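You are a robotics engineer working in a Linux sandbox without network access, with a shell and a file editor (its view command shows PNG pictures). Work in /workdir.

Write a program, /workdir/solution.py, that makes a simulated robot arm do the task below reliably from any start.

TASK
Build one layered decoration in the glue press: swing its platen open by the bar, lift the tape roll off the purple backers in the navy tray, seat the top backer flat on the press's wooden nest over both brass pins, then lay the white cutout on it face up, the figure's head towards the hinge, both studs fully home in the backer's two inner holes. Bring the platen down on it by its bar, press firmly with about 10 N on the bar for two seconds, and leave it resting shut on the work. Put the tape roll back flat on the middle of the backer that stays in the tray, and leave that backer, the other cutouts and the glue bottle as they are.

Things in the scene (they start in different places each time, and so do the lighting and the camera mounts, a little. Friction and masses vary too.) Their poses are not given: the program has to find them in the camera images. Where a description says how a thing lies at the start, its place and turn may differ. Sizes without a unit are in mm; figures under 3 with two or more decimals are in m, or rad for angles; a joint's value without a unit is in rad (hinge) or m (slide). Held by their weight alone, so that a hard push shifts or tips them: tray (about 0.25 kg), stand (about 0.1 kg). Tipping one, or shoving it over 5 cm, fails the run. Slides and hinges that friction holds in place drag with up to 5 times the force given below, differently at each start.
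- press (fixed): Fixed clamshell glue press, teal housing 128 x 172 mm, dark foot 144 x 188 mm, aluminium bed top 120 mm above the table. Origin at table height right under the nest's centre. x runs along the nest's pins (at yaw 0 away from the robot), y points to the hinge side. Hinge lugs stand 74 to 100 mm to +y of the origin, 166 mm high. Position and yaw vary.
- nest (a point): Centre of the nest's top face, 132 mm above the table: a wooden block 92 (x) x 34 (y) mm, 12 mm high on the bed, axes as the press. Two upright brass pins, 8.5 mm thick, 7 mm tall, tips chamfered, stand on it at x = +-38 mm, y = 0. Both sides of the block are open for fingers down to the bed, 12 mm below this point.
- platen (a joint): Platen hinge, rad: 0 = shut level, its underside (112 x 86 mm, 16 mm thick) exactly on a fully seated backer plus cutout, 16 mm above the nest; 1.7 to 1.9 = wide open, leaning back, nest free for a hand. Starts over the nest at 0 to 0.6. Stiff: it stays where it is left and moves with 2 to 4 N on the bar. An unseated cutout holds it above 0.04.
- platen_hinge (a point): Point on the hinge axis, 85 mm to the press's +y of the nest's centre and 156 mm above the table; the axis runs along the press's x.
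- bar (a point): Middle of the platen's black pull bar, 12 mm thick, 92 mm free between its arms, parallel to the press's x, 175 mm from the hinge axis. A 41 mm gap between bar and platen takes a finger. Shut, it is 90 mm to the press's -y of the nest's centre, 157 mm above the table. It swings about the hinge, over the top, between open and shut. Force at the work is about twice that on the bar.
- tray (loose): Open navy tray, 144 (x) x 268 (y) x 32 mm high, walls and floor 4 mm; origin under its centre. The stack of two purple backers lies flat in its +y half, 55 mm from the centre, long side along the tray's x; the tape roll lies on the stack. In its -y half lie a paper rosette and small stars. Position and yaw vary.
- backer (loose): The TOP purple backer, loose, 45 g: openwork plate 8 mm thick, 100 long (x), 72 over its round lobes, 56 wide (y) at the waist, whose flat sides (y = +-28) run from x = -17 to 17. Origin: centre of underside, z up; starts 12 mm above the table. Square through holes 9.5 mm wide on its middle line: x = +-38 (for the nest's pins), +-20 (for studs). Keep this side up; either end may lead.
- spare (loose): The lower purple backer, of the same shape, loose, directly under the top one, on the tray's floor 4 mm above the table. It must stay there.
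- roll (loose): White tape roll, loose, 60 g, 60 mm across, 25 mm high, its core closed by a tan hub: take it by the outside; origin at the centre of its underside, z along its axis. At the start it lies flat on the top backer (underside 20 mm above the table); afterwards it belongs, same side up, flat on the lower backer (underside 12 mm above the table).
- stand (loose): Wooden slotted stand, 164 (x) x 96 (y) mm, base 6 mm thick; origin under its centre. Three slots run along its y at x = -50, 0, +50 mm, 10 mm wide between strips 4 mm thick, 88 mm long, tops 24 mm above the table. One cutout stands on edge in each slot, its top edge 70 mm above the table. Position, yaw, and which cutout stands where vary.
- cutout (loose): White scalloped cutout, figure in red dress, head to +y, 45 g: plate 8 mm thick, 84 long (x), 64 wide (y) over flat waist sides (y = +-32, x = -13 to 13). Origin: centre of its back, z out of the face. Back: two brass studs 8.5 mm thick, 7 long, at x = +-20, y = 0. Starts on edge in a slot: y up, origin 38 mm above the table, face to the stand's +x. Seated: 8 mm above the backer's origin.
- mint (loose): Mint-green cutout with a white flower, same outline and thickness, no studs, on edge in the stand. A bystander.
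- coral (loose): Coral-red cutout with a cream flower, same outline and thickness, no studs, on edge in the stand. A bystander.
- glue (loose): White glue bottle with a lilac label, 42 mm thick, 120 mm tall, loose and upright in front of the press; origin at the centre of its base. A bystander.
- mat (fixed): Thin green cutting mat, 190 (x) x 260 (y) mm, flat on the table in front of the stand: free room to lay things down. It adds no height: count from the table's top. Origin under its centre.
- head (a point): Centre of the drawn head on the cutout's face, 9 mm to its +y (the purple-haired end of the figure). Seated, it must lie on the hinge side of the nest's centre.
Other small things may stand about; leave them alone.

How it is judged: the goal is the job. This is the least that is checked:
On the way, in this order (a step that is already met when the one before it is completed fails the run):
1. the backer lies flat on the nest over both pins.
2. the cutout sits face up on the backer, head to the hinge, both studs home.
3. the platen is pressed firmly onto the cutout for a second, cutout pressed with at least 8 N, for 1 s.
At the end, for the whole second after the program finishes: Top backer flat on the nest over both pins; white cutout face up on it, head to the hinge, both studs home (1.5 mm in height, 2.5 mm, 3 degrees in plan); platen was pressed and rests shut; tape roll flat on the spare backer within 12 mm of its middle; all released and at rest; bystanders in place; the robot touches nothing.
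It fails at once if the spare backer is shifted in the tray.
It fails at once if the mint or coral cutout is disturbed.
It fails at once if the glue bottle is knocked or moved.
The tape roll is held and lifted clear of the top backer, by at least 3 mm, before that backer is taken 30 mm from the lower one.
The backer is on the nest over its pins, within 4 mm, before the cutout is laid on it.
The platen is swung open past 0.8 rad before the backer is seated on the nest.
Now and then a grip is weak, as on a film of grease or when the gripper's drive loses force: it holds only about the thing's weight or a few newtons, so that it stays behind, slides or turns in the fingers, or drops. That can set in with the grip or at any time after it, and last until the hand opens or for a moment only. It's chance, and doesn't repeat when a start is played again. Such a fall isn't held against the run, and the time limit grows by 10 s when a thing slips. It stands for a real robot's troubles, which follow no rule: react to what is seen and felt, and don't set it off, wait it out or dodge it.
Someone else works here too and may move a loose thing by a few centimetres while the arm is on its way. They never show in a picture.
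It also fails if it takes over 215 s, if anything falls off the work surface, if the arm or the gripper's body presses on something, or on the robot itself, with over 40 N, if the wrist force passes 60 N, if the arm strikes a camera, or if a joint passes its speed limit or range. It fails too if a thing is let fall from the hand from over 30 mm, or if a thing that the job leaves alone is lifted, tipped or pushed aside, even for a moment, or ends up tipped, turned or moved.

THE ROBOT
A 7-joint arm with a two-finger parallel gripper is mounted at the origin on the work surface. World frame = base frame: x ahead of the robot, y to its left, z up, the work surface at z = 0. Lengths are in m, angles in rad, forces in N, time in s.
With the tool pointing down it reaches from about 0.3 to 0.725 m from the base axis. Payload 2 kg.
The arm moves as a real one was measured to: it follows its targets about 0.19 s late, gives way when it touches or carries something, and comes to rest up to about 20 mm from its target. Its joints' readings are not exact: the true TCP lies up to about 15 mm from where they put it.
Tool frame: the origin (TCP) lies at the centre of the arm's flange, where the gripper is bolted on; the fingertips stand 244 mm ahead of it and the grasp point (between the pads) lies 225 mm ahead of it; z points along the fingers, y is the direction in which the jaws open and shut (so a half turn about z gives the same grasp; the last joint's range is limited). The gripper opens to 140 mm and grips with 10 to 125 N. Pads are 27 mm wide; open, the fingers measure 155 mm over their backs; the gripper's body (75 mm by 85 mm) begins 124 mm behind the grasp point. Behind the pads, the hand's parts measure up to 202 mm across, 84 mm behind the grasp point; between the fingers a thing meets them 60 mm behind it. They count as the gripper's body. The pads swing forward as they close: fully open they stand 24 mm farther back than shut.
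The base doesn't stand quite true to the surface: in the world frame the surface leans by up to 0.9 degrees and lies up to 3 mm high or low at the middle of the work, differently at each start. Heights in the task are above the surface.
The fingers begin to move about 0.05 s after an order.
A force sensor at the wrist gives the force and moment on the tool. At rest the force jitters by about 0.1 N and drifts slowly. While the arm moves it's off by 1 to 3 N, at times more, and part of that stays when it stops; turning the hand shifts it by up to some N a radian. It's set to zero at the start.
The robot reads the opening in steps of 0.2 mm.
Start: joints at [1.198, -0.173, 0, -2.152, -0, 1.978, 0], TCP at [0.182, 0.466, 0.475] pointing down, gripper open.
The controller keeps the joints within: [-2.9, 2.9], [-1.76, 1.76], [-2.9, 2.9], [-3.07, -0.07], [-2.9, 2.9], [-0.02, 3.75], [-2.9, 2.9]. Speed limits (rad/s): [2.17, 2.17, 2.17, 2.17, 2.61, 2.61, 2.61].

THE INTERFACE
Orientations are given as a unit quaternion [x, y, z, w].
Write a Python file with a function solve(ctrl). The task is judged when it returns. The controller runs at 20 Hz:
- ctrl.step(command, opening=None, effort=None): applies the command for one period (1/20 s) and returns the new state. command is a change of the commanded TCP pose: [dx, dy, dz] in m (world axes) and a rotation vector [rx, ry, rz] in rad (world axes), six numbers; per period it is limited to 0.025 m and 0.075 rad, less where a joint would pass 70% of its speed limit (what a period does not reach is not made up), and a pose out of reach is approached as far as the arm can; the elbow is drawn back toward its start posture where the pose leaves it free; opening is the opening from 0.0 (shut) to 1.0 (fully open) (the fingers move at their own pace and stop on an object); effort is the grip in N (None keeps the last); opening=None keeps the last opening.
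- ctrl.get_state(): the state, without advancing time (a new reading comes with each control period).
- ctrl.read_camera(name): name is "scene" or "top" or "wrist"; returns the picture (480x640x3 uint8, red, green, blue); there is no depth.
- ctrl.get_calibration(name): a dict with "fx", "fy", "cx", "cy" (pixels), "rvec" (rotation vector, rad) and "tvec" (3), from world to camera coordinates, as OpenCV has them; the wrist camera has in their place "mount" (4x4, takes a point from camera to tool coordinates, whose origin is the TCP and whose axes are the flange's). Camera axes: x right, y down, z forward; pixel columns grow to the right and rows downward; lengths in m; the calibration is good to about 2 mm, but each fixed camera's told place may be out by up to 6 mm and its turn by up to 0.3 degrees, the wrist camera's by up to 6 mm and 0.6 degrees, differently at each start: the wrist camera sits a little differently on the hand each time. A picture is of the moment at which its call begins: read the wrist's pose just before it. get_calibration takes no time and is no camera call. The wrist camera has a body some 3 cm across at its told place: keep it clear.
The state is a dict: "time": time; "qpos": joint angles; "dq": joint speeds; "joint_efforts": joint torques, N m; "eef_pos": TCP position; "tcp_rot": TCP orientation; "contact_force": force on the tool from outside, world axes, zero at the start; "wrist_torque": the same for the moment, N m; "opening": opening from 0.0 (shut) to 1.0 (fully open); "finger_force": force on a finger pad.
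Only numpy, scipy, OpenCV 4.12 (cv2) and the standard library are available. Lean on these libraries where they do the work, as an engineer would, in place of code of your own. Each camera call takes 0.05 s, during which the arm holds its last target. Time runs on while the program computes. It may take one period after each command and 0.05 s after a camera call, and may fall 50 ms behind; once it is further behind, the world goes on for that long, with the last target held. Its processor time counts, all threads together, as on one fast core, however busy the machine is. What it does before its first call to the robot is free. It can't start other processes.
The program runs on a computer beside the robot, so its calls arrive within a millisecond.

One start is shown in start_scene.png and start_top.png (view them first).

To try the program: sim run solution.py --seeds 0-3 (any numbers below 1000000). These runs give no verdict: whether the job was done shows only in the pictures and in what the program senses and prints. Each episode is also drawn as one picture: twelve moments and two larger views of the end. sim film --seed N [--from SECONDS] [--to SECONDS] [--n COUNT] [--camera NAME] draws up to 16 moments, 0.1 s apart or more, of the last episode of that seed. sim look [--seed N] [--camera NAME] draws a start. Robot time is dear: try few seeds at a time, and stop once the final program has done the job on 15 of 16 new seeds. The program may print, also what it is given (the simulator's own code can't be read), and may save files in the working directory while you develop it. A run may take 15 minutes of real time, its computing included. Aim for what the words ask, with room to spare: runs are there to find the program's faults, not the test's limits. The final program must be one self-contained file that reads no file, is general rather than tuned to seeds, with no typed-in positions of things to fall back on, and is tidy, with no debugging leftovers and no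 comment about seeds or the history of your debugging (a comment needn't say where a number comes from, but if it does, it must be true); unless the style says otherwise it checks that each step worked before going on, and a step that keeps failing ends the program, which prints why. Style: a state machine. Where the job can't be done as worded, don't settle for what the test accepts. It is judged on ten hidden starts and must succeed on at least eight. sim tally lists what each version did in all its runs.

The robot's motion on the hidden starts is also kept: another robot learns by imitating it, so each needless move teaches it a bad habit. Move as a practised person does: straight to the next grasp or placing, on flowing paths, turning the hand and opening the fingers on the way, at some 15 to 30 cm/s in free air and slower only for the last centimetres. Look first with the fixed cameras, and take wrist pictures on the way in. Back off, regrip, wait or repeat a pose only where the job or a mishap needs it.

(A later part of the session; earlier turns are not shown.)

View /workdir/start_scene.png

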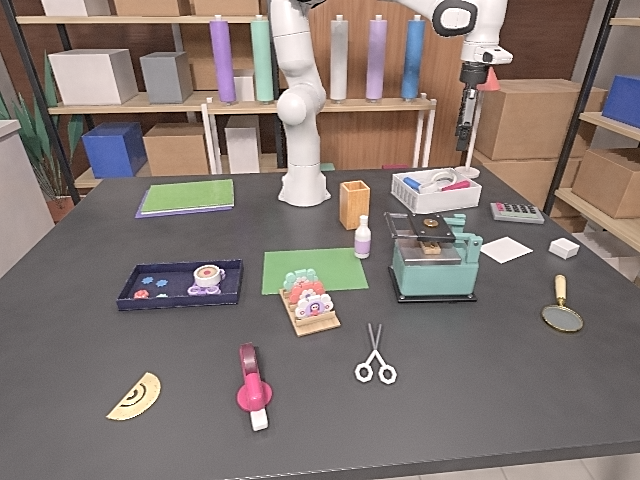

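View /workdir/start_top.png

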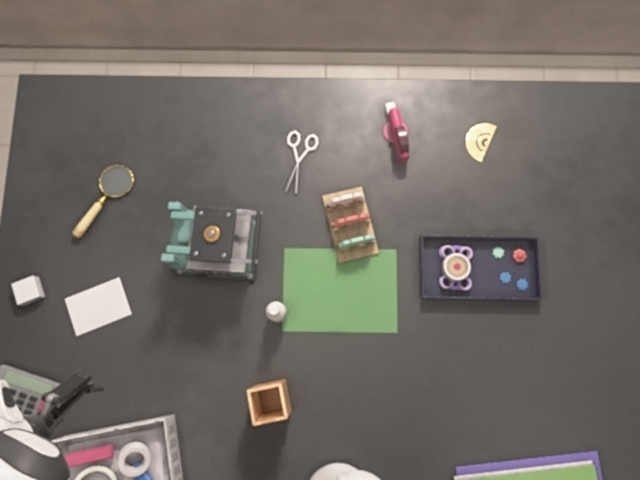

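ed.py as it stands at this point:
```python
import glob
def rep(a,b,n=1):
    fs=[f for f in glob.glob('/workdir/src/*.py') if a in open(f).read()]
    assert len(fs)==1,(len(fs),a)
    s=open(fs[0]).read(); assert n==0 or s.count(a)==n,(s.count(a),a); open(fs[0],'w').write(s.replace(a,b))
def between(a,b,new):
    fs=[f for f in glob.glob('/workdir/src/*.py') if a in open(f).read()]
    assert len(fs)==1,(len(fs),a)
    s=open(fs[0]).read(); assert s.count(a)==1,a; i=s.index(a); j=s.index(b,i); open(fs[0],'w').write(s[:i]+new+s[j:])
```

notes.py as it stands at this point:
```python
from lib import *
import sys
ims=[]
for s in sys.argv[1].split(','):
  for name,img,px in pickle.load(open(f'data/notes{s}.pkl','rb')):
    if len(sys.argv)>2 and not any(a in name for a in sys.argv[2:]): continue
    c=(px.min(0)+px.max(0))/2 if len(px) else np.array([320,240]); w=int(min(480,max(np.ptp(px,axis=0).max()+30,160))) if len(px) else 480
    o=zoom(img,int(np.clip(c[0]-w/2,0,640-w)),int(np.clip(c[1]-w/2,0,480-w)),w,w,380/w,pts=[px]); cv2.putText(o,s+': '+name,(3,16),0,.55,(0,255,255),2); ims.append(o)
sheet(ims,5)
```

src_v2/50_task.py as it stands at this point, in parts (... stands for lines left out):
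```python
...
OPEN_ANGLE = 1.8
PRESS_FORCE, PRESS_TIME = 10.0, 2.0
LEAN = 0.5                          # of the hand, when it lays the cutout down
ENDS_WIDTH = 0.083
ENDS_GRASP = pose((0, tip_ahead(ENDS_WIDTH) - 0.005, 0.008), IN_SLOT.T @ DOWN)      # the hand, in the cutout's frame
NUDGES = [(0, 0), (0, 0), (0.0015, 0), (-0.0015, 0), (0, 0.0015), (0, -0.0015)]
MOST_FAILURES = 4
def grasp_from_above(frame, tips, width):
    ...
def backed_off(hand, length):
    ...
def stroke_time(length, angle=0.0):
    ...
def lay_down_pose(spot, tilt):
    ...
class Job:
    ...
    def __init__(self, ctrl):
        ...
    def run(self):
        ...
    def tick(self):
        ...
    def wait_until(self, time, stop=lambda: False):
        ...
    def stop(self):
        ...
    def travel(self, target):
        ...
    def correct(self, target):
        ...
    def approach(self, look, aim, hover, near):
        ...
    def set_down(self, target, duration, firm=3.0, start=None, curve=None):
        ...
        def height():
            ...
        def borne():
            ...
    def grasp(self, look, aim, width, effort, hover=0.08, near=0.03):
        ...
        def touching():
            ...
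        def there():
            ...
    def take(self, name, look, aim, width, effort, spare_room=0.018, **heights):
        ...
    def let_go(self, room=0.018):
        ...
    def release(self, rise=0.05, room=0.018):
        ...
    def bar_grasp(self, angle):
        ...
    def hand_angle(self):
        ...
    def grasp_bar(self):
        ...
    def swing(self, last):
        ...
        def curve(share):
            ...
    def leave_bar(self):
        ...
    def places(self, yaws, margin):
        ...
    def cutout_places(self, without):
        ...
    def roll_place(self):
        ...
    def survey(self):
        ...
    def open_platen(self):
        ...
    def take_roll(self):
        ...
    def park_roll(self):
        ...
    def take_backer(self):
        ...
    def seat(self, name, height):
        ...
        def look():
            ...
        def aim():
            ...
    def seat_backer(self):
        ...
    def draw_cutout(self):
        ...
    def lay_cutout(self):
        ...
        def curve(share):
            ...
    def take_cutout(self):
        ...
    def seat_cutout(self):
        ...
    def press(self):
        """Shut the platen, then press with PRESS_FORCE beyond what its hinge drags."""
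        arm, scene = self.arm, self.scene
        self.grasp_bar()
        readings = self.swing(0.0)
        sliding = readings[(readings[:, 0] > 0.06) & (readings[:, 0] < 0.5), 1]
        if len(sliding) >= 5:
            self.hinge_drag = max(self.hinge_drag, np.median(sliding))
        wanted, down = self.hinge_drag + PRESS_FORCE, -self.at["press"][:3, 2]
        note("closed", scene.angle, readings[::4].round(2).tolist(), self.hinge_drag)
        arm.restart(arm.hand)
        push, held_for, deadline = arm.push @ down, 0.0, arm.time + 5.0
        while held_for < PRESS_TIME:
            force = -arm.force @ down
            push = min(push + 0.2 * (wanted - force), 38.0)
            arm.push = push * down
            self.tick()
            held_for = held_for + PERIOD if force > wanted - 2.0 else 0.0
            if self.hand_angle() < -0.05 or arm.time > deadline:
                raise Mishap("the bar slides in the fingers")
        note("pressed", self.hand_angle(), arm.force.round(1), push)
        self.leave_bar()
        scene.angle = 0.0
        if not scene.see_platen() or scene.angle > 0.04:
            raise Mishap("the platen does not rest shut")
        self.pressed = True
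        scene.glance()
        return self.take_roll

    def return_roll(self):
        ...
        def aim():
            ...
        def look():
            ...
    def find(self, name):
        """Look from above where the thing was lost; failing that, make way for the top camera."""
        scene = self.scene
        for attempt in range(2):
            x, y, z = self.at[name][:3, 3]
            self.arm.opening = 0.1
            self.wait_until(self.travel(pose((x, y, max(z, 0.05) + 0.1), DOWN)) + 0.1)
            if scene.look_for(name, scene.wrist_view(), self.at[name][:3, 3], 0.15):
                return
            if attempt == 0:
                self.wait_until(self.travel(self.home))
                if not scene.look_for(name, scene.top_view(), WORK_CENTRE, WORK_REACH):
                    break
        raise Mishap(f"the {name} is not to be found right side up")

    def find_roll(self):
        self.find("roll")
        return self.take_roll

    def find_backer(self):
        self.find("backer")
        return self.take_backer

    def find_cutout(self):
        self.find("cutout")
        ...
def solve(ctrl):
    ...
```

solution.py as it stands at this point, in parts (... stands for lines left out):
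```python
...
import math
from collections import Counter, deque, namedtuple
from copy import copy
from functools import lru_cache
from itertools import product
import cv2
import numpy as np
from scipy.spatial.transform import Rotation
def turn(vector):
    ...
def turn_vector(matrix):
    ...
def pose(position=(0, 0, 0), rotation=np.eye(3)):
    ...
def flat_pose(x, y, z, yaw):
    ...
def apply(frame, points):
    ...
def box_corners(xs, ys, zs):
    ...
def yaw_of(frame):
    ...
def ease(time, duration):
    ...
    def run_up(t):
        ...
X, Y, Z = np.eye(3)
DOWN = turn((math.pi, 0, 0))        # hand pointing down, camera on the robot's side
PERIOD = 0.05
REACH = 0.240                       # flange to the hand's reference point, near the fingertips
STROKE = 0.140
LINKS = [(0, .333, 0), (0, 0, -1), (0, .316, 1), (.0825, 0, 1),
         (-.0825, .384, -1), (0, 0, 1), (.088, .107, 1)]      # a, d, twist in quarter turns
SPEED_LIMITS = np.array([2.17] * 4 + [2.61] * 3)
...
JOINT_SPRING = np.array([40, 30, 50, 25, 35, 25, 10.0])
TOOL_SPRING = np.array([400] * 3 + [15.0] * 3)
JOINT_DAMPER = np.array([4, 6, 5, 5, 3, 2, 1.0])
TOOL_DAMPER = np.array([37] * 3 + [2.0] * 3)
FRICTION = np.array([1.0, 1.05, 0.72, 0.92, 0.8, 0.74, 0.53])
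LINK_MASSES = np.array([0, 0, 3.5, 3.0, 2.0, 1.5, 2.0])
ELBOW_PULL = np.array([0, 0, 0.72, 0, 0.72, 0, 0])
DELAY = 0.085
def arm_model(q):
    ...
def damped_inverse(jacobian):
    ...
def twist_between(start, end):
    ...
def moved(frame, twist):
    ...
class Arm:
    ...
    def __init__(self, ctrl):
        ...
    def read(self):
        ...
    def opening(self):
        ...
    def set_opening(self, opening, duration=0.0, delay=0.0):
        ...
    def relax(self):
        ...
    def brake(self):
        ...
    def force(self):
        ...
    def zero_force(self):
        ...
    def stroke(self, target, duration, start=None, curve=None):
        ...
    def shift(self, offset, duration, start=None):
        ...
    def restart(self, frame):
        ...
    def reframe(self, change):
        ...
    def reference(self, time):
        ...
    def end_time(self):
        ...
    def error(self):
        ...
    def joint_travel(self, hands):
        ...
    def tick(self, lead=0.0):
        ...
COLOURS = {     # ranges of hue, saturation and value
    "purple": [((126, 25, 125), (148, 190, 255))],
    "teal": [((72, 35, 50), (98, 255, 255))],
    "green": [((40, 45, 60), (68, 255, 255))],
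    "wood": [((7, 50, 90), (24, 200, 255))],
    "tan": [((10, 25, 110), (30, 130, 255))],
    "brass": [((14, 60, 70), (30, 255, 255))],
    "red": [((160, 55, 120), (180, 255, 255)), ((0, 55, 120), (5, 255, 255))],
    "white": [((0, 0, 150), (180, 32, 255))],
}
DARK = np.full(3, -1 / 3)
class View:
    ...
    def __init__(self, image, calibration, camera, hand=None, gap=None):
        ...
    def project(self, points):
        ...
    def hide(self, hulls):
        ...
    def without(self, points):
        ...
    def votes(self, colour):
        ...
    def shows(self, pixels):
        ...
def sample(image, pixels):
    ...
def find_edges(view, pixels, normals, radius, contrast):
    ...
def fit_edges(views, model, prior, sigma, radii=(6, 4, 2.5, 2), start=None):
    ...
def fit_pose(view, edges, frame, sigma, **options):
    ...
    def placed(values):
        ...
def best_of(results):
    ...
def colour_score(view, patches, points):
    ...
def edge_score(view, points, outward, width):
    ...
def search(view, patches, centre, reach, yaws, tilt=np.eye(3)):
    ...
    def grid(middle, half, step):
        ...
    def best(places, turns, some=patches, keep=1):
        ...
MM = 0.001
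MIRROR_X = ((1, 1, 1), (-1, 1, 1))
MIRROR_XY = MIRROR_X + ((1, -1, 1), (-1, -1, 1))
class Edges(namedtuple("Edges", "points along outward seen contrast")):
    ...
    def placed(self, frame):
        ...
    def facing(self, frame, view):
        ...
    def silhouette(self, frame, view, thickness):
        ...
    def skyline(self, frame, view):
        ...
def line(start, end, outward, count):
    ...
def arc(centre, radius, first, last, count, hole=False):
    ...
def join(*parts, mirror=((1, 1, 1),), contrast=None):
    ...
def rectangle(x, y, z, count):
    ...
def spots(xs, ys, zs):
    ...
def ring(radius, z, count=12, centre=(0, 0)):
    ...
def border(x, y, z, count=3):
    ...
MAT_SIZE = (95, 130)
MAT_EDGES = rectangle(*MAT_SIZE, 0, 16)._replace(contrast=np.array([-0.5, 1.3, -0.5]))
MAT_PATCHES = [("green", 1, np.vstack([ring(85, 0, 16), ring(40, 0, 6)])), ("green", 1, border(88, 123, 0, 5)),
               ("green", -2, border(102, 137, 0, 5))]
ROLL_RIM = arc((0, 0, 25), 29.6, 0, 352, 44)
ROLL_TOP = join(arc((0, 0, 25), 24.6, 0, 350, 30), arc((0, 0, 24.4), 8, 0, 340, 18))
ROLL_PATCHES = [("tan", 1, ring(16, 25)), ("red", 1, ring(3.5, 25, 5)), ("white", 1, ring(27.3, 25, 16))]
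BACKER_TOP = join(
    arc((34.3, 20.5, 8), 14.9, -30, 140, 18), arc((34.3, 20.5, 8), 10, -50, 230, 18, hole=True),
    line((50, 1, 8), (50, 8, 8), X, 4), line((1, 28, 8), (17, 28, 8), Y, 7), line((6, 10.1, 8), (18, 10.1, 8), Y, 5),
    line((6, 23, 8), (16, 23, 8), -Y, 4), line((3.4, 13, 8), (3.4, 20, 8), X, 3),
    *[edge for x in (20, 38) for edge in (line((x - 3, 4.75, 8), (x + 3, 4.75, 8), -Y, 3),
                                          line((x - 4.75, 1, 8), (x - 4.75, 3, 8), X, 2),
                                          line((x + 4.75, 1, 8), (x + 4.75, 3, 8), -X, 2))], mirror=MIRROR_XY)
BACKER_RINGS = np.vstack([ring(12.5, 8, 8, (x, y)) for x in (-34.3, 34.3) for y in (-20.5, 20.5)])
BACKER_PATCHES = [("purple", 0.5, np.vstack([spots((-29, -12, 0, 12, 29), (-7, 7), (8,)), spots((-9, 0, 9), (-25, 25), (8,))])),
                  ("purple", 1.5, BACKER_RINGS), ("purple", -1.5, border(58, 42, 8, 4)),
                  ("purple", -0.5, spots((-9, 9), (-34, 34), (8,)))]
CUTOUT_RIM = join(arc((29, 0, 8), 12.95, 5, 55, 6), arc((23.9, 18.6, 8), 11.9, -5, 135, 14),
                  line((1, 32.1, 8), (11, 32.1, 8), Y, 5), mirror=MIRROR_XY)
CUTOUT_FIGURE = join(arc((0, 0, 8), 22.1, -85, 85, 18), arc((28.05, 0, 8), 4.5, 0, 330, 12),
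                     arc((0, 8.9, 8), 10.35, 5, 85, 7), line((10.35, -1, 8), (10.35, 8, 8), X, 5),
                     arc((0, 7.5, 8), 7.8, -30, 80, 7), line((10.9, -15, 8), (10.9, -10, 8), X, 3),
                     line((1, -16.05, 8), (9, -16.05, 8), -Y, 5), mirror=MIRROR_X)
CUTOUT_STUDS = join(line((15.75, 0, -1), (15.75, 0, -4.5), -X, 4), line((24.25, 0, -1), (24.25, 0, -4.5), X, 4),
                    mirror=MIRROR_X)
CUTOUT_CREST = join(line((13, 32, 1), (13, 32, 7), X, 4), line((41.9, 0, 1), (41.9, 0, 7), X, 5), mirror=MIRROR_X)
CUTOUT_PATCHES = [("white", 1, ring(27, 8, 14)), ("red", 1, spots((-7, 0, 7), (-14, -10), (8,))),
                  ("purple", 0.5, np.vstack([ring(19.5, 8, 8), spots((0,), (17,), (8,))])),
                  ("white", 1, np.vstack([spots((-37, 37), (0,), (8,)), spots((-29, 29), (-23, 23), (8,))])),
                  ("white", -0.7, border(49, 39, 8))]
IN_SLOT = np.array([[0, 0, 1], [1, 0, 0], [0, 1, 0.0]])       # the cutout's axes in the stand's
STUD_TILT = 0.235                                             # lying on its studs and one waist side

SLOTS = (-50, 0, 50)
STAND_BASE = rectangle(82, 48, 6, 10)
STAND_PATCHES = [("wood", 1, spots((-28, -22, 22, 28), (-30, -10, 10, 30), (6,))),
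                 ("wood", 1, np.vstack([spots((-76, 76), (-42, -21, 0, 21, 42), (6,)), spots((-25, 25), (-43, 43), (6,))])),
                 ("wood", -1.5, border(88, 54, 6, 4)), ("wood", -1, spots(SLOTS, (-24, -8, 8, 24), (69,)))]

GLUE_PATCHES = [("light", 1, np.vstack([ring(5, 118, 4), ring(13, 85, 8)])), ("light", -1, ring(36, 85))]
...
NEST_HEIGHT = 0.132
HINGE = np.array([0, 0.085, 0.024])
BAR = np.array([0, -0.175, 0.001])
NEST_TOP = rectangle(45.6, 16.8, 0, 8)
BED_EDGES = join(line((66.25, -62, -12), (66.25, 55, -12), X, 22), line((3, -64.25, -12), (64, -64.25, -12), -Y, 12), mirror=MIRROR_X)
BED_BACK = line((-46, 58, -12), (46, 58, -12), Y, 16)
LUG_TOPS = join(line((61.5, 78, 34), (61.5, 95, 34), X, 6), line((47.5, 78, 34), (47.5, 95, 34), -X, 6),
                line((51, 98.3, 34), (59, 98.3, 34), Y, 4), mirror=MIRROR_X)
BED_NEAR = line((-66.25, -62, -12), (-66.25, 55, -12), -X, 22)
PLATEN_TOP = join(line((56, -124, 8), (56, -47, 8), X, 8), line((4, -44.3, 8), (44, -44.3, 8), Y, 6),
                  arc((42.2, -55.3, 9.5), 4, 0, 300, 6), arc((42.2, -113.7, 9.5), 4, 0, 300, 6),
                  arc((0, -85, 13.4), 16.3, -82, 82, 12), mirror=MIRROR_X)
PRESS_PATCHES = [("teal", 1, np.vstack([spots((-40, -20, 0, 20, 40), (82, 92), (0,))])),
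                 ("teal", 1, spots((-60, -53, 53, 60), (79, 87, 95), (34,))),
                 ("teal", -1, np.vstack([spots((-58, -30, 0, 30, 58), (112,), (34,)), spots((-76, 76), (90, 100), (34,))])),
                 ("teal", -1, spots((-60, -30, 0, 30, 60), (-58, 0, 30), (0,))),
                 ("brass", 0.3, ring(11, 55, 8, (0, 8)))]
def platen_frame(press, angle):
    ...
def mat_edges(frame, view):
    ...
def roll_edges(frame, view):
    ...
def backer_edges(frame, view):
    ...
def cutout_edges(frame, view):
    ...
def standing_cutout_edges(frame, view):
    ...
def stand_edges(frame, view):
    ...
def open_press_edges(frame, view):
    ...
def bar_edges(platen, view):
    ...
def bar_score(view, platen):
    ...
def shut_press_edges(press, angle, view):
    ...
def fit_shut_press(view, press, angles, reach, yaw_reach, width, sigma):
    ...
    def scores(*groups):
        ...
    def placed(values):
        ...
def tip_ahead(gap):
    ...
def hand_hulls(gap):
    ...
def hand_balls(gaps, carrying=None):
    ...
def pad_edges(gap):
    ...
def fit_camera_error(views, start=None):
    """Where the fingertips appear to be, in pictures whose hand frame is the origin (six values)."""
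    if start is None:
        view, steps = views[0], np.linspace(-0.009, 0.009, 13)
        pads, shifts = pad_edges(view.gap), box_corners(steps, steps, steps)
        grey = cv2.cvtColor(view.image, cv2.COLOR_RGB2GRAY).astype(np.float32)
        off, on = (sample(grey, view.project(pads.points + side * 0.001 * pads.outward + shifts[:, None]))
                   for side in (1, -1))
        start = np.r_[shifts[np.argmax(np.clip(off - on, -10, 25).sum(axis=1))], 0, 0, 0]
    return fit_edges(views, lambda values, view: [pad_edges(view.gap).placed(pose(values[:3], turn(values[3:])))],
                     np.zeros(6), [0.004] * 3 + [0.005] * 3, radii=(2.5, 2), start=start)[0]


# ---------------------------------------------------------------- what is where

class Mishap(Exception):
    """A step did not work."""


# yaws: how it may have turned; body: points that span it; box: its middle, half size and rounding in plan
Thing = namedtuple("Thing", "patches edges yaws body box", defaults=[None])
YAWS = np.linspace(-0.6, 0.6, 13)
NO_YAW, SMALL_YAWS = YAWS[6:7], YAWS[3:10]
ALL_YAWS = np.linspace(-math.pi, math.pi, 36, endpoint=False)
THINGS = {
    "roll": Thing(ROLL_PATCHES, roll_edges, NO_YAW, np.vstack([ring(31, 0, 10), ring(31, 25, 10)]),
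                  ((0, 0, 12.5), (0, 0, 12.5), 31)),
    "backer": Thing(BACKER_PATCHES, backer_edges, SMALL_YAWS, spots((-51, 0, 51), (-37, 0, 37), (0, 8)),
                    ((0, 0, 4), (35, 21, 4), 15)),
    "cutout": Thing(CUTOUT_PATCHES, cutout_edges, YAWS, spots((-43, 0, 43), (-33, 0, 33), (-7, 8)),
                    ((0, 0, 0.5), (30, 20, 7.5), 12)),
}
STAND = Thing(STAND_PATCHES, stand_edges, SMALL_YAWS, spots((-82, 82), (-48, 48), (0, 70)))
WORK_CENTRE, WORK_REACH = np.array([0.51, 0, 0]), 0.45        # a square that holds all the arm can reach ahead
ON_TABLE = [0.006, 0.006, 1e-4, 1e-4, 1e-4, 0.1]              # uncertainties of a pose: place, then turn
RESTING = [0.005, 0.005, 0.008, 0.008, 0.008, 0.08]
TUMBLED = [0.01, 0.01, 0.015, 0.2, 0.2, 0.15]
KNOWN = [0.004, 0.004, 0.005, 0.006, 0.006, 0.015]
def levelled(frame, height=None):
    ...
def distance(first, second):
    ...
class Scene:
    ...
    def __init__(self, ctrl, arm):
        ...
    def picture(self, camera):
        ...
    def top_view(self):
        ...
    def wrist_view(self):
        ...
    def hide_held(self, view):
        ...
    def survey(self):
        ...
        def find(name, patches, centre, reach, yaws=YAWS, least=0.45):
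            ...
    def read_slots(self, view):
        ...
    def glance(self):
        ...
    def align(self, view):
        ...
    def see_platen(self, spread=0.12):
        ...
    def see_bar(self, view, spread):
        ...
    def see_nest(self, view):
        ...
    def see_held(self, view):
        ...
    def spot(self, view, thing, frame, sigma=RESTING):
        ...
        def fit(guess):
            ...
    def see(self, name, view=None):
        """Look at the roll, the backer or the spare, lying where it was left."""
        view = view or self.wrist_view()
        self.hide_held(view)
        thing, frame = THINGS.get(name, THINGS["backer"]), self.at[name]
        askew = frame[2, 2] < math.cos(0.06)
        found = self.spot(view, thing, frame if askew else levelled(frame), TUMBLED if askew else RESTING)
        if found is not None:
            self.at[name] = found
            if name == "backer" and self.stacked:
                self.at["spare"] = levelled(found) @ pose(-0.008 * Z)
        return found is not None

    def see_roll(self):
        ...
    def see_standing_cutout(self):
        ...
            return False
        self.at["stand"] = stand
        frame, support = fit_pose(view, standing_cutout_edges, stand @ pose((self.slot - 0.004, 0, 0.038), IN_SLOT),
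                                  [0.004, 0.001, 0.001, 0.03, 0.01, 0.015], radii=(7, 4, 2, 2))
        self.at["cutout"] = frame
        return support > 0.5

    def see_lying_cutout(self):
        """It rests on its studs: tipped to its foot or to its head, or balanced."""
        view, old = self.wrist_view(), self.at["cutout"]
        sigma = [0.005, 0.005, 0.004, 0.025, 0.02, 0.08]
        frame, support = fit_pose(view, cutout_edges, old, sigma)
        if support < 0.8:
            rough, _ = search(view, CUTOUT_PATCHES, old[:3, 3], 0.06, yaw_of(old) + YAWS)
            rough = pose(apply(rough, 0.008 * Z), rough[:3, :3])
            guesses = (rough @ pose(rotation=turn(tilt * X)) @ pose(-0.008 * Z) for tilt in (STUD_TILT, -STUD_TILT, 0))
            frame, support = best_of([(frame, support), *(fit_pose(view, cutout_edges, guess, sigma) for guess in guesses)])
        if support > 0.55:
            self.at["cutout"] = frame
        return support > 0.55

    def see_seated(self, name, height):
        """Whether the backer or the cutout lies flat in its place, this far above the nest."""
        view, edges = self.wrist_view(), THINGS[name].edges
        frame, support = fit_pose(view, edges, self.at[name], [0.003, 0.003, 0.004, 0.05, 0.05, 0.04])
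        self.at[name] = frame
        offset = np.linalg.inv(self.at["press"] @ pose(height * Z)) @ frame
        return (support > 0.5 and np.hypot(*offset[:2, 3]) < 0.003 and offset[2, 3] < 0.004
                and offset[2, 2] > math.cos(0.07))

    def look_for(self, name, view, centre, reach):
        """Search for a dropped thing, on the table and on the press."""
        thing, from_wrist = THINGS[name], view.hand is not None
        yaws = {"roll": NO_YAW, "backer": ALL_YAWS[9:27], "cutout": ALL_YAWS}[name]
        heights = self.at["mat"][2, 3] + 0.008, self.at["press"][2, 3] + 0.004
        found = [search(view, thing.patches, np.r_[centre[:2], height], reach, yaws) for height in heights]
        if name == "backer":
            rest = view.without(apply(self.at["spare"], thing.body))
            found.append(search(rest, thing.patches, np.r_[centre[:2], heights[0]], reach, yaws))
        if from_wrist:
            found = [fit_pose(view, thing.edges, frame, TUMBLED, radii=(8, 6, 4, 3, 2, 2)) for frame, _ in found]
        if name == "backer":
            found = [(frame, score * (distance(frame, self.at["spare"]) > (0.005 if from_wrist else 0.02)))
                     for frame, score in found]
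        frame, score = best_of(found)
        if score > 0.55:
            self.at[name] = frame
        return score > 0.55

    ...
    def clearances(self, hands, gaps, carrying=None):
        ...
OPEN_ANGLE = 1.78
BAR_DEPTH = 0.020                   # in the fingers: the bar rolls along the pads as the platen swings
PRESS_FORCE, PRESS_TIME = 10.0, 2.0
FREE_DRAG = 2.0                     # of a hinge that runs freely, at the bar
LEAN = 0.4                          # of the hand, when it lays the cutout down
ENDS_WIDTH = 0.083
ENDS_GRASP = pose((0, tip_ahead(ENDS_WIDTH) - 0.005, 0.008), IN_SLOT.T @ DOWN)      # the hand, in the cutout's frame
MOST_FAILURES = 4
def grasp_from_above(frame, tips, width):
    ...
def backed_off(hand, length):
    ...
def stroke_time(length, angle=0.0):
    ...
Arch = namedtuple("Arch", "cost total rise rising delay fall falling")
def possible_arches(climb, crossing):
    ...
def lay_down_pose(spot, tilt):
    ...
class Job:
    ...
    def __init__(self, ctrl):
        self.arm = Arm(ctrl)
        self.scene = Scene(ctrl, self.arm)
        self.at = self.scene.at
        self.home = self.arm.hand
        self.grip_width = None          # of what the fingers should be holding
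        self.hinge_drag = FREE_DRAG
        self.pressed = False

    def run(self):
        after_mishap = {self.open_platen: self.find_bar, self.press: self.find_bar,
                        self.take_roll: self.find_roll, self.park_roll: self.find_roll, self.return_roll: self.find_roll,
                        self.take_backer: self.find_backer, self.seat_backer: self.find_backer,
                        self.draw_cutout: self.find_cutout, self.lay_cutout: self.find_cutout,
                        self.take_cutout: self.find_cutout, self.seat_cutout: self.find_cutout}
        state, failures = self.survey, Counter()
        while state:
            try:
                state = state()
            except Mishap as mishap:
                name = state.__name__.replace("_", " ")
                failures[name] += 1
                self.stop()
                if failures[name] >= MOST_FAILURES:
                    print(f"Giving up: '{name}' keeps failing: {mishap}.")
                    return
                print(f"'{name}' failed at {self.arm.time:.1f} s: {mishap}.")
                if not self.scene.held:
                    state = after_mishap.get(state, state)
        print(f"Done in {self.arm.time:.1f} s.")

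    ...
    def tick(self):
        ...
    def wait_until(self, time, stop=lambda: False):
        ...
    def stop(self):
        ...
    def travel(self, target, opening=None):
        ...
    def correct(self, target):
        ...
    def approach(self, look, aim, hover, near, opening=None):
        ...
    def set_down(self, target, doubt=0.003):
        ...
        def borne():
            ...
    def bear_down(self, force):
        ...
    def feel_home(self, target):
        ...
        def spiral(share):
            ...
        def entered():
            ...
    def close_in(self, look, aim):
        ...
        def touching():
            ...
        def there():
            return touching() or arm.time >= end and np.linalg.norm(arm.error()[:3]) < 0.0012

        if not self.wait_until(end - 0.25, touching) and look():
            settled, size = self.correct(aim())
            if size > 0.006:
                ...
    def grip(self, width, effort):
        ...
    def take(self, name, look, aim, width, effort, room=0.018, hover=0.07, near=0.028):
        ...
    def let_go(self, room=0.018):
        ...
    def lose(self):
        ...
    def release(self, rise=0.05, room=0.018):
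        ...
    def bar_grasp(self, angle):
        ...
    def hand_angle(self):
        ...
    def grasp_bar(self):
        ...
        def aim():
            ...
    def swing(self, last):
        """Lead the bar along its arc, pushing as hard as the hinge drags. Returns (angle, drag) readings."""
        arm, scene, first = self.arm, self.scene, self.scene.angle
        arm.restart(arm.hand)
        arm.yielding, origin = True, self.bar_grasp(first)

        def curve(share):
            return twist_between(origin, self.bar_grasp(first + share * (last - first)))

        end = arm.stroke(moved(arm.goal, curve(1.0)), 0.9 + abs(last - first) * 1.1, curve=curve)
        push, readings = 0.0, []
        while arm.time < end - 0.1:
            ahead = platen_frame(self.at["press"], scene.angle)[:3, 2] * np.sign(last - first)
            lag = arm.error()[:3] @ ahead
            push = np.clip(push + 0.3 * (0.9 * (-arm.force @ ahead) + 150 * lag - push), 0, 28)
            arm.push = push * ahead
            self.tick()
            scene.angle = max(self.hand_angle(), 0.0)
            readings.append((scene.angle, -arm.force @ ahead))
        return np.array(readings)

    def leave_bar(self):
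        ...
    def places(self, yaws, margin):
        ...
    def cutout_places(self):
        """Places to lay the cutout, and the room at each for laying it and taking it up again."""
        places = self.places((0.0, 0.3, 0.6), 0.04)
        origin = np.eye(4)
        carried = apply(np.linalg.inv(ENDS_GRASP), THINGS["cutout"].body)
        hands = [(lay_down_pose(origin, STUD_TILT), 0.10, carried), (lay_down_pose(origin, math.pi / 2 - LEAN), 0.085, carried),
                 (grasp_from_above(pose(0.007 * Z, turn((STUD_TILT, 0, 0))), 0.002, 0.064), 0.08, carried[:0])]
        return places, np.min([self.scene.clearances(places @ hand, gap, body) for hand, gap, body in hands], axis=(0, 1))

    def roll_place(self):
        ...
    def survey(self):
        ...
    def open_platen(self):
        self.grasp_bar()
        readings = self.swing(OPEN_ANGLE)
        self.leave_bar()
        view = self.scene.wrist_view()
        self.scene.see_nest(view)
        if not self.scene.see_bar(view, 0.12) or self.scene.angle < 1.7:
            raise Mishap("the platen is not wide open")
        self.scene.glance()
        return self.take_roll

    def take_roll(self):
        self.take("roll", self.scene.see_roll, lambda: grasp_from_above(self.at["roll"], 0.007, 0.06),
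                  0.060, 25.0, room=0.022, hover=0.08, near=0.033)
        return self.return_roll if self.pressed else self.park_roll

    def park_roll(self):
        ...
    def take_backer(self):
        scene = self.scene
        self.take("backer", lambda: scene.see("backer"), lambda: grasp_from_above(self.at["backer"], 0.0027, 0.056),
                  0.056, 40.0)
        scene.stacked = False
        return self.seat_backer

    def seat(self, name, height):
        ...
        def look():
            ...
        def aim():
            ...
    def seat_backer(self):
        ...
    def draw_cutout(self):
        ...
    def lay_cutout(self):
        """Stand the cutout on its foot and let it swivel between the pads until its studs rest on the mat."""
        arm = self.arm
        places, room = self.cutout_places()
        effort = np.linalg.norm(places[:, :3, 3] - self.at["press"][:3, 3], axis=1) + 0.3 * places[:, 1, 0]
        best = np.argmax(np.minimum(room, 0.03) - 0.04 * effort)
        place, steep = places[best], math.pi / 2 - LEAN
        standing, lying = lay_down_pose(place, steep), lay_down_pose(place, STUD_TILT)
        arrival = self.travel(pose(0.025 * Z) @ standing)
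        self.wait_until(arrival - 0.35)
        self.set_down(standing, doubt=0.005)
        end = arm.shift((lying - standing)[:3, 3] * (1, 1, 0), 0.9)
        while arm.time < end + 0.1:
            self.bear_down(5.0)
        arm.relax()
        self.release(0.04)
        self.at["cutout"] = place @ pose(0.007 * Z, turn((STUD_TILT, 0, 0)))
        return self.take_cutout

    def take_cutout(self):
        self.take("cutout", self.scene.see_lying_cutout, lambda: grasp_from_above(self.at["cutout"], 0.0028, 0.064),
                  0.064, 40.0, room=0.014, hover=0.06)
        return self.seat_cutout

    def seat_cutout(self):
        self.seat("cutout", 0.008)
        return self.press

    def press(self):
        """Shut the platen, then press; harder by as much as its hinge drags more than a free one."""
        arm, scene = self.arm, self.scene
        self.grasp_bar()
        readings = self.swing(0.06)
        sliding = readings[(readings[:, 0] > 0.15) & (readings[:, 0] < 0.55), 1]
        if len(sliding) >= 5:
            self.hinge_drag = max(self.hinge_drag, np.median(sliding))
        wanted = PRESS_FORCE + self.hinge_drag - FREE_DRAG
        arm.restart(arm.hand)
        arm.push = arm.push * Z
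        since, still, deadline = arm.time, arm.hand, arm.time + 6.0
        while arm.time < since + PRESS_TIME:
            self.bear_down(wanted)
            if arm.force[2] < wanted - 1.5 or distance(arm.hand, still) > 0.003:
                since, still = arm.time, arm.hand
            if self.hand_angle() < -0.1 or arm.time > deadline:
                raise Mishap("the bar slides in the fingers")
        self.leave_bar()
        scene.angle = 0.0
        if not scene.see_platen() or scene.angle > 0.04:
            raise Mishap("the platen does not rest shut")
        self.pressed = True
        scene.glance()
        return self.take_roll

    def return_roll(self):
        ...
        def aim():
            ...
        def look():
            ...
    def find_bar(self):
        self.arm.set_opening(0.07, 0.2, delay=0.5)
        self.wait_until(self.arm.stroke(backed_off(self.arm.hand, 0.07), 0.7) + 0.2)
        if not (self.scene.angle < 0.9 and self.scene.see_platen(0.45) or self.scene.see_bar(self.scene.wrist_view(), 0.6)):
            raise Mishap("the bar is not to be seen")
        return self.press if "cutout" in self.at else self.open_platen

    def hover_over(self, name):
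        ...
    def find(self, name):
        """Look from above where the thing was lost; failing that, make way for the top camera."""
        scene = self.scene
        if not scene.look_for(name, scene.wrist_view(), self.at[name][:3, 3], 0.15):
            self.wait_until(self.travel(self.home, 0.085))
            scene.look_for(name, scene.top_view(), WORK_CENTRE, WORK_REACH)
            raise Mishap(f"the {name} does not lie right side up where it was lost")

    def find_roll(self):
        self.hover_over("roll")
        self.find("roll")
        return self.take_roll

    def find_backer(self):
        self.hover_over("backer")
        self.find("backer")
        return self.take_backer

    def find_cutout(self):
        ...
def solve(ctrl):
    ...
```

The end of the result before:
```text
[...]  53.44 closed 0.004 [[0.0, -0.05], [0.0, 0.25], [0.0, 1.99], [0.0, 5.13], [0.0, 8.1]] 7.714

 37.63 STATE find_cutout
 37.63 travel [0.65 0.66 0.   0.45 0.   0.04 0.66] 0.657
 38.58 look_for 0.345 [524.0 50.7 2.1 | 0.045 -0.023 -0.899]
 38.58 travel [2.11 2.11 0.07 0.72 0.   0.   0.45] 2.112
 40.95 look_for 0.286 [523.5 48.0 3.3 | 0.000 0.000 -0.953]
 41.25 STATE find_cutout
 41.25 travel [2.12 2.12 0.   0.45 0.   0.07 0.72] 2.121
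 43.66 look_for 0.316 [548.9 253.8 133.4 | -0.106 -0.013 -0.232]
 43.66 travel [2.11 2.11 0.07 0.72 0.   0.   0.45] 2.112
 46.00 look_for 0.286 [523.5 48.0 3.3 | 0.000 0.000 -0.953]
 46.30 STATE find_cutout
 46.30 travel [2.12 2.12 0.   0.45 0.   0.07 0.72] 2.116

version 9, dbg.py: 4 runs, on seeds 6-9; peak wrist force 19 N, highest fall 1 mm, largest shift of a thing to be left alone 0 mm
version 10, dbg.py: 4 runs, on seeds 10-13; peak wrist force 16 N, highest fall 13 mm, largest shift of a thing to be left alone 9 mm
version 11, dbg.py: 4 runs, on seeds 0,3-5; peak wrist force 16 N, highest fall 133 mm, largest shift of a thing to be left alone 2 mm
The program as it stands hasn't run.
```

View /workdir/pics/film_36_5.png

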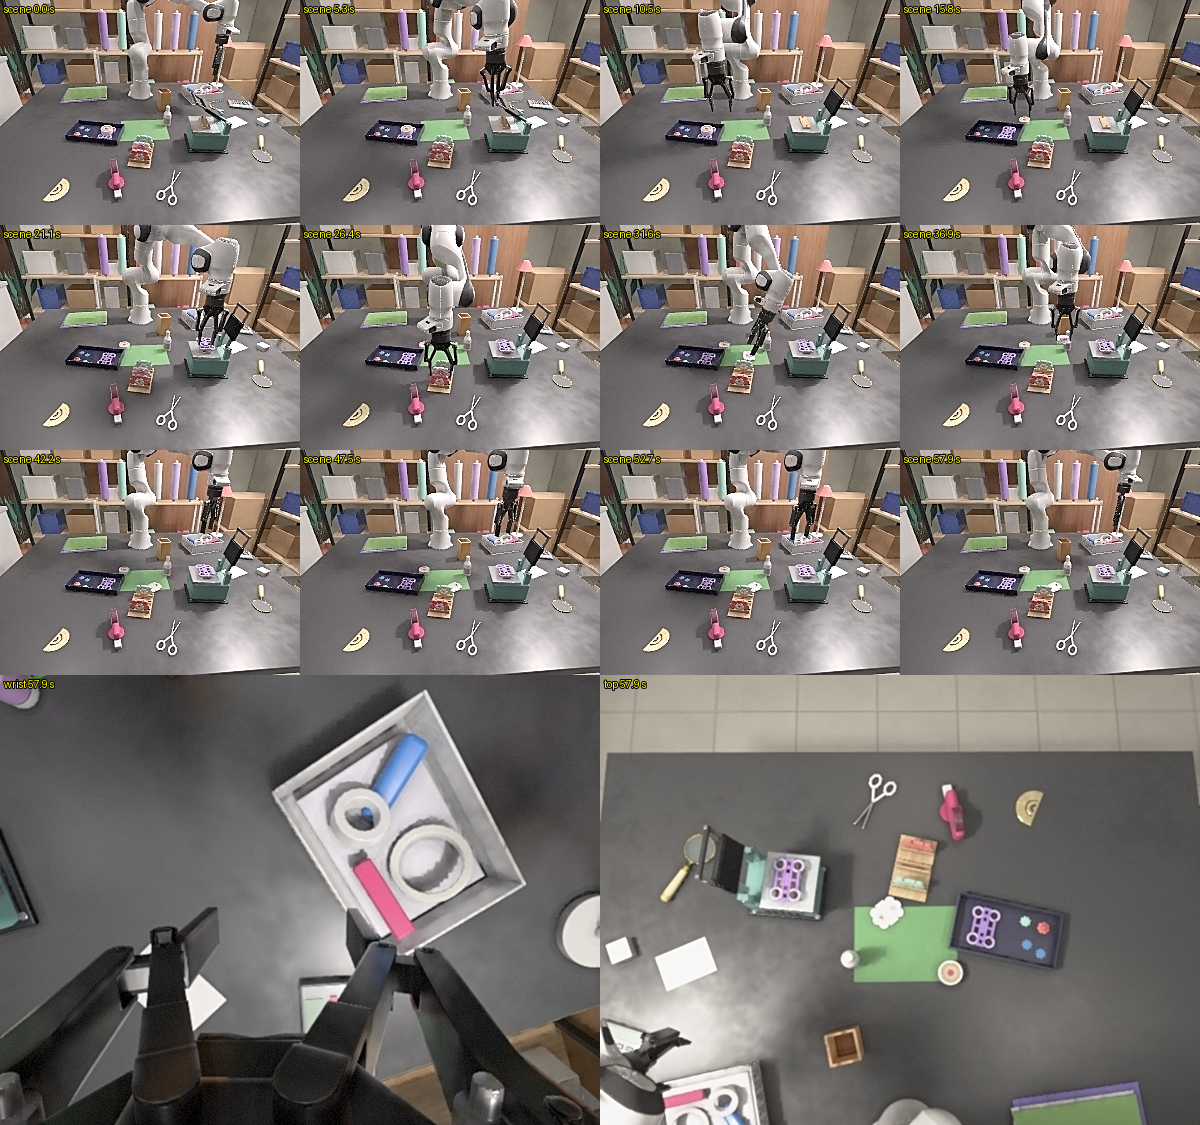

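```bash
cd /workdir && for s in 10 11 12 13; do grep -E 'spot|STATE (take|draw|return)' data/log$s.txt | awk '/STATE/{printf "\n%s: ",$3;next}{printf "(%s %s %s y%s) ",$4,$5,$6,$10}'; echo; done | cut -c1-260; sim film --seed 11 --from 17.5 --to 19.0 --n 16 --camera wrist
```

```text

take_roll: ([531.4 -240.6 20.5 y0.100]) ([535.6 -244.1 6.4 y0.095]) ([532.2 -240.8 15.9 y0.095]) ([536.3 -243.0 4.6 y0.095]) ([532.9 -239.6 13.5 y0.095]) ([536.4 -241.6 4.2 y0.097]) ([400.5 -109.3 -4.1 y0.097]) 
take_backer: ([536.5 -242.2 5.9 y0.097]) ([536.4 -242.6 4.1 y0.095]) ([536.5 -241.6 3.9 y0.096]) 
draw_cutout: ([651.8 -29.4 -1.2 y0.233]) ([652.0 -28.9 -4.5 y0.234]) ([651.7 -27.2 -5.7 y0.237]) 
take_cutout: 
take_roll: ([401.3 -109.9 0.0 y0.097]) ([400.2 -109.9 -1.9 y0.097]) ([400.4 -108.6 -3.9 y0.097]) 
return_roll: ([536.0 -244.5 -2.2 y0.062]) ([536.1 -244.3 -2.8 y0.055]) ([536.6 -247.0 8.1 y0.055]) ([536.0 -245.4 -4.3 y0.059]) 

take_roll: ([507.0 -158.2 23.7 y-0.240]) ([507.4 -159.8 11.8 y-0.206]) ([508.0 -155.5 21.3 y-0.206]) ([508.3 -155.9 11.5 y-0.194]) ([508.0 -154.8 19.8 y-0.194]) ([507.9 -155.0 11.8 y-0.193]) ([364.4 -110.6 -0.5 y-0.193]) 
take_backer: ([511.2 -156.7 14.9 y-0.194]) ([508.1 -155.9 11.8 y-0.193]) ([507.7 -155.2 11.7 y-0.191]) 
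take_backer: ([501.4 -126.2 10.8 y-0.458]) ([501.0 -125.9 10.8 y-0.449]) ([500.6 -125.2 10.7 y-0.449]) 
draw_cutout: ([656.7 14.9 3.6 y0.014]) ([655.8 16.8 -0.6 y0.011]) ([655.5 17.2 -0.7 y0.014]) ([655.2 17.6 -1.2 y0.013]) 
take_cutout: 
take_roll: ([363.4 -112.9 -0.6 y-0.193]) ([364.5 -110.8 -1.3 y-0.193]) ([364.4 -110.1 -2.8 y-0.193]) 
return_roll: ([511.5 -151.7 7.4 y-0.213]) ([508.4 -150.2 3.1 y-0.220]) ([508.2 -149.8 3.9 y-0.218]) ([509.0 -151.3 15.8 y-0.219]) ([508.7 -151.0 4.2 y-0.219]) 

take_roll: ([562.4 -204.1 22.4 y-0.240]) ([562.9 -208.5 13.5 y-0.225]) ([563.1 -204.1 23.0 y-0.225]) ([563.8 -208.1 14.3 y-0.217]) ([563.3 -203.1 21.6 y-0.217]) ([563.9 -207.1 14.2 y-0.216]) ([522.7 -23.2 -0.2 y-0.217]) 
take_backer: ([563.6 -206.8 15.1 y-0.227]) ([563.9 -208.0 13.9 y-0.217]) ([563.9 -207.1 13.6 y-0.215]) 
draw_cutout: ([673.4 3.2 4.3 y0.192]) ([673.7 3.8 3.7 y0.196]) ([673.3 5.3 1.9 y0.197]) 
take_cutout: 
take_roll: ([523.3 -24.4 0.8 y-0.217]) ([522.9 -23.6 0.3 y-0.217]) ([522.5 -22.5 -0.5 y-0.217]) 
return_roll: ([566.6 -207.2 6.6 y-0.224]) ([566.9 -207.4 5.5 y-0.214]) ([567.2 -210.0 15.9 y-0.214]) ([566.8 -208.5 5.9 y-0.214]) 

take_roll: ([536.1 -210.6 20.4 y-0.360]) ([538.0 -209.0 9.6 y-0.374]) ([537.3 -211.1 19.1 y-0.374]) ([538.6 -208.9 9.8 y-0.373]) ([538.0 -210.5 17.2 y-0.373]) ([539.1 -208.0 9.8 y-0.370]) ([437.1 31.0 -3.3 y-0.370]) 
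take_backer: ([539.2 -208.2 9.7 y-0.372]) ([538.9 -208.7 9.5 y-0.373]) ([539.2 -208.0 9.2 y-0.371]) 
draw_cutout: ([606.1 5.9 -2.6 y0.025]) ([606.2 6.5 -1.0 y0.027]) ([606.2 7.7 -2.4 y0.027]) 
take_cutout: 
take_roll: ([437.4 30.5 1.2 y-0.370]) ([437.0 30.8 -1.5 y-0.370]) ([437.2 31.4 -3.7 y-0.370]) 
return_roll: ([541.5 -209.0 2.0 y-0.368]) ([541.5 -209.3 2.0 y-0.367]) ([541.3 -211.4 12.1 y-0.367]) ([541.3 -210.2 1.4 y-0.366]) 
picture: /workdir/pics/part_1_11.png
```

View /workdir/pics/part_1_11.png

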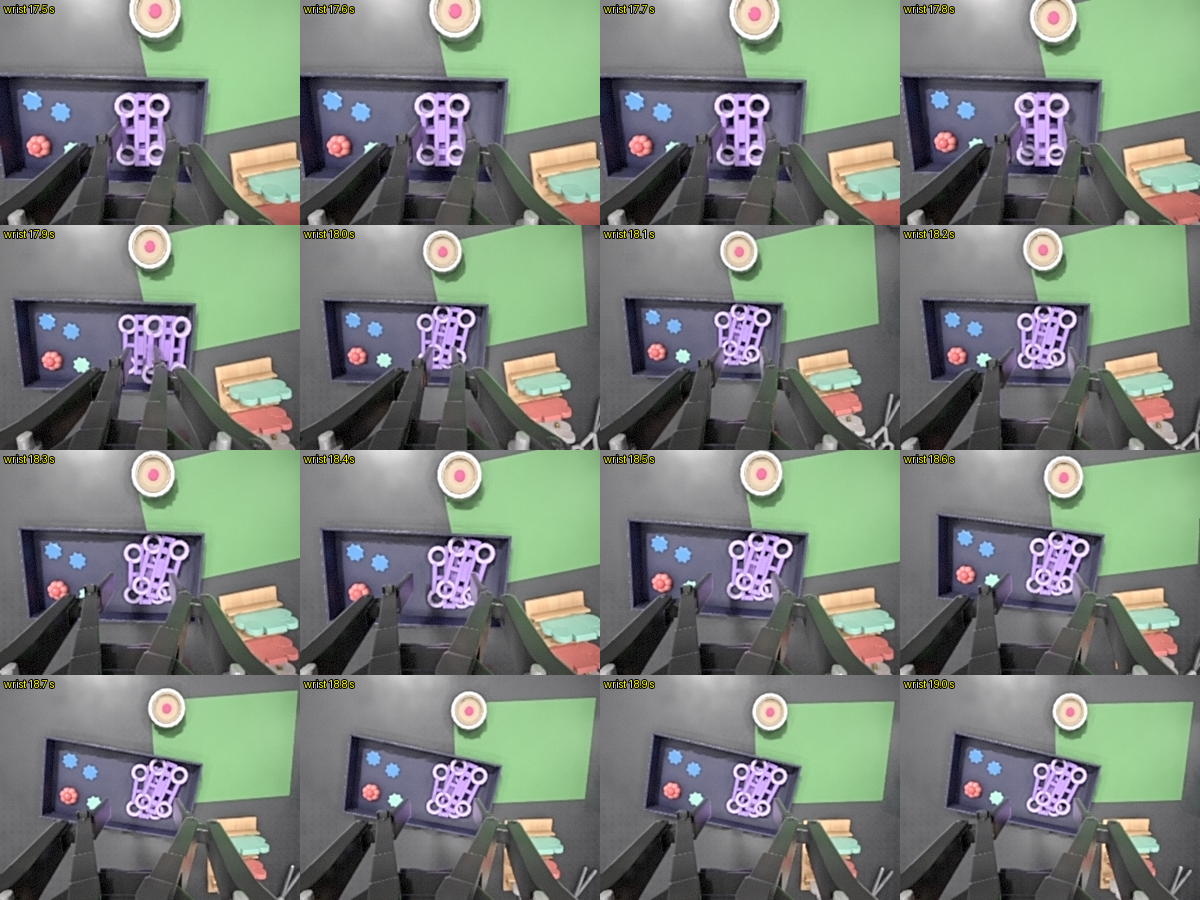

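```bash
cd /workdir && grep -h ' platen ' data/log*.txt | awk '{printf "%s:%s ", int($1),$3}'; echo; cat > p5.py <<'E'
from ed import *
rep('0.060, 25.0, room','0.060, 15.0, room');rep('0.056, 40.0)','0.056, 18.0)');rep('0.064, 40.0, room','0.064, 18.0, room')
between('    def see_lying_cutout','    def see_seated','')
rep('self.scene.see_lying_cutout,','lambda: self.scene.see("cutout"),')
rep('"""Look at the roll, the backer or the spare, lying where it was left."""','"""Look at a thing that lies about where it was left."""')
rep('self.at["cutout"] = place @ pose(0.007 * Z, turn((STUD_TILT, 0, 0)))','self.at["cutout"] = place @ ON_STUDS')
rep('grasp_from_above(pose(0.007 * Z, turn((STUD_TILT, 0, 0))), 0.002, 0.064)','grasp_from_above(ON_STUDS, 0.002, 0.064)')
rep('''STUD_TILT = 0.235                                             # lying on its studs and one waist side
''','''STUD_TILT = 0.235                                             # leaning on its foot and its studs
ON_STUDS = pose(0.007 * Z)                                    # where it comes to rest
''')
rep('if size > 0.006:','if size > 0.008:')
rep('''        readings = self.swing(0.06)
        sliding = readings[(readings[:, 0] > 0.15) & (readings[:, 0] < 0.55), 1]
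''','''        sliding = [drag for angle, drag in self.swing(min(scene.angle, 0.06)) if 0.15 < angle < 0.55]
''')
rep('readings[::4].round(2).tolist(), ','')
rep('return np.array(readings)','return readings')
rep('''        readings = self.swing(OPEN_ANGLE)
        note("opened", self.scene.angle, readings[::5, 1].round(1))''','''        self.swing(OPEN_ANGLE)
        note("opened", self.scene.angle)''')
rep('        self.pressed = False\n','        self.layered = self.pressed = False\n')
rep('''        self.seat("cutout", 0.008)
''','''        self.seat("cutout", 0.008)
        self.layered = True
''')
rep('self.press if "cutout" in self.at else','self.press if self.layered else')
rep('''    """A step did not work."""
''','''    """A step did not work."""


class DeadEnd(Mishap):
    """A step did not work, and trying again will not help."""
''')
rep('''                if failures[name] >= MOST_FAILURES:
                    print(f"Giving up: '{name}' keeps failing: {mishap}.")
                    return
                print(f"'{name}' failed at {self.arm.time:.1f} s: {mishap}.")
''','''                print(f"'{name}' failed at {self.arm.time:.1f} s: {mishap}.")
                if failures[name] >= MOST_FAILURES or isinstance(mishap, DeadEnd):
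                    print(f"Giving up on '{name}' after {failures[name]} failure(s).")
                    return
''')
between('        if not scene.look_for(name, scene.wrist_view()','    def find_backer','''        if scene.look_for(name, scene.wrist_view(), self.at[name][:3, 3], 0.15):
            return
        self.wait_until(self.travel(self.home, 0.085))
        if scene.look_for(name, scene.top_view(), WORK_CENTRE, WORK_REACH):
            self.hover_over(name)
            if scene.look_for(name, scene.wrist_view(), self.at[name][:3, 3], 0.15):
                return
        raise DeadEnd(f"the {name} is not to be found lying right side up")

    def find_roll(self):
        self.hover_over("roll")
        self.find("roll")
        on_table = self.at["roll"][2, 3] < self.at["spare"][2, 3] and distance(self.at["roll"], self.at["spare"]) > 0.1
        if self.lifted and not self.pressed and on_table and self.cutout_places()[1].max() > 0.015:
            return self.take_backer
        return self.take_roll

''')
rep('self.layered = self.pressed = False','self.lifted = self.layered = self.pressed = False')
rep('''        return self.return_roll if self.pressed else self.park_roll''','''        self.lifted = True
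        return self.return_roll if self.pressed else self.park_roll''')
rep('''        if score > 0.55:
            self.at[name] = frame
        return score > 0.55''','''        seen = score > (0.55 if from_wrist else 0.4)
        if seen:
            self.at[name] = frame
        return seen''')
E
python3 p5.py; python3 notes.py 4 platen bar
```

View /workdir/pics/a.png

```text
2:0.864 2:0.851 3:0.770 58:0.825 2:0.841 3:0.846 3:0.814 53:0.791 2:0.662 2:0.810 3:0.697 50:0.831 2:0.494 2:0.721 3:0.742 3:0.721 53:0.762 2:0.585 2:0.745 3:0.694 4:0.647 50:0.685 2:0.835 2:0.756 3:0.862 49:0.810 2:0.675 2:0.813 3:0.752 58:0.894 2:0.790 2:0.705 3:0.788 4:0.770 54:0.557 2:0.750 2:0.780 3:0.856 4:0.757 49:0.581 50:0.556 50:0.573 51:0.709 57:0.598 2:0.807 2:0.756 3:0.840 4:0.835 1:0.738 2:0.686 3:0.711 51:0.726 1:0.814 2:0.782 3:0.672 51:0.785 1:0.761 2:0.784 3:0.680 59:0.558 2:0.790 3:0.896 3:0.856 4:0.817 52:0.906
```

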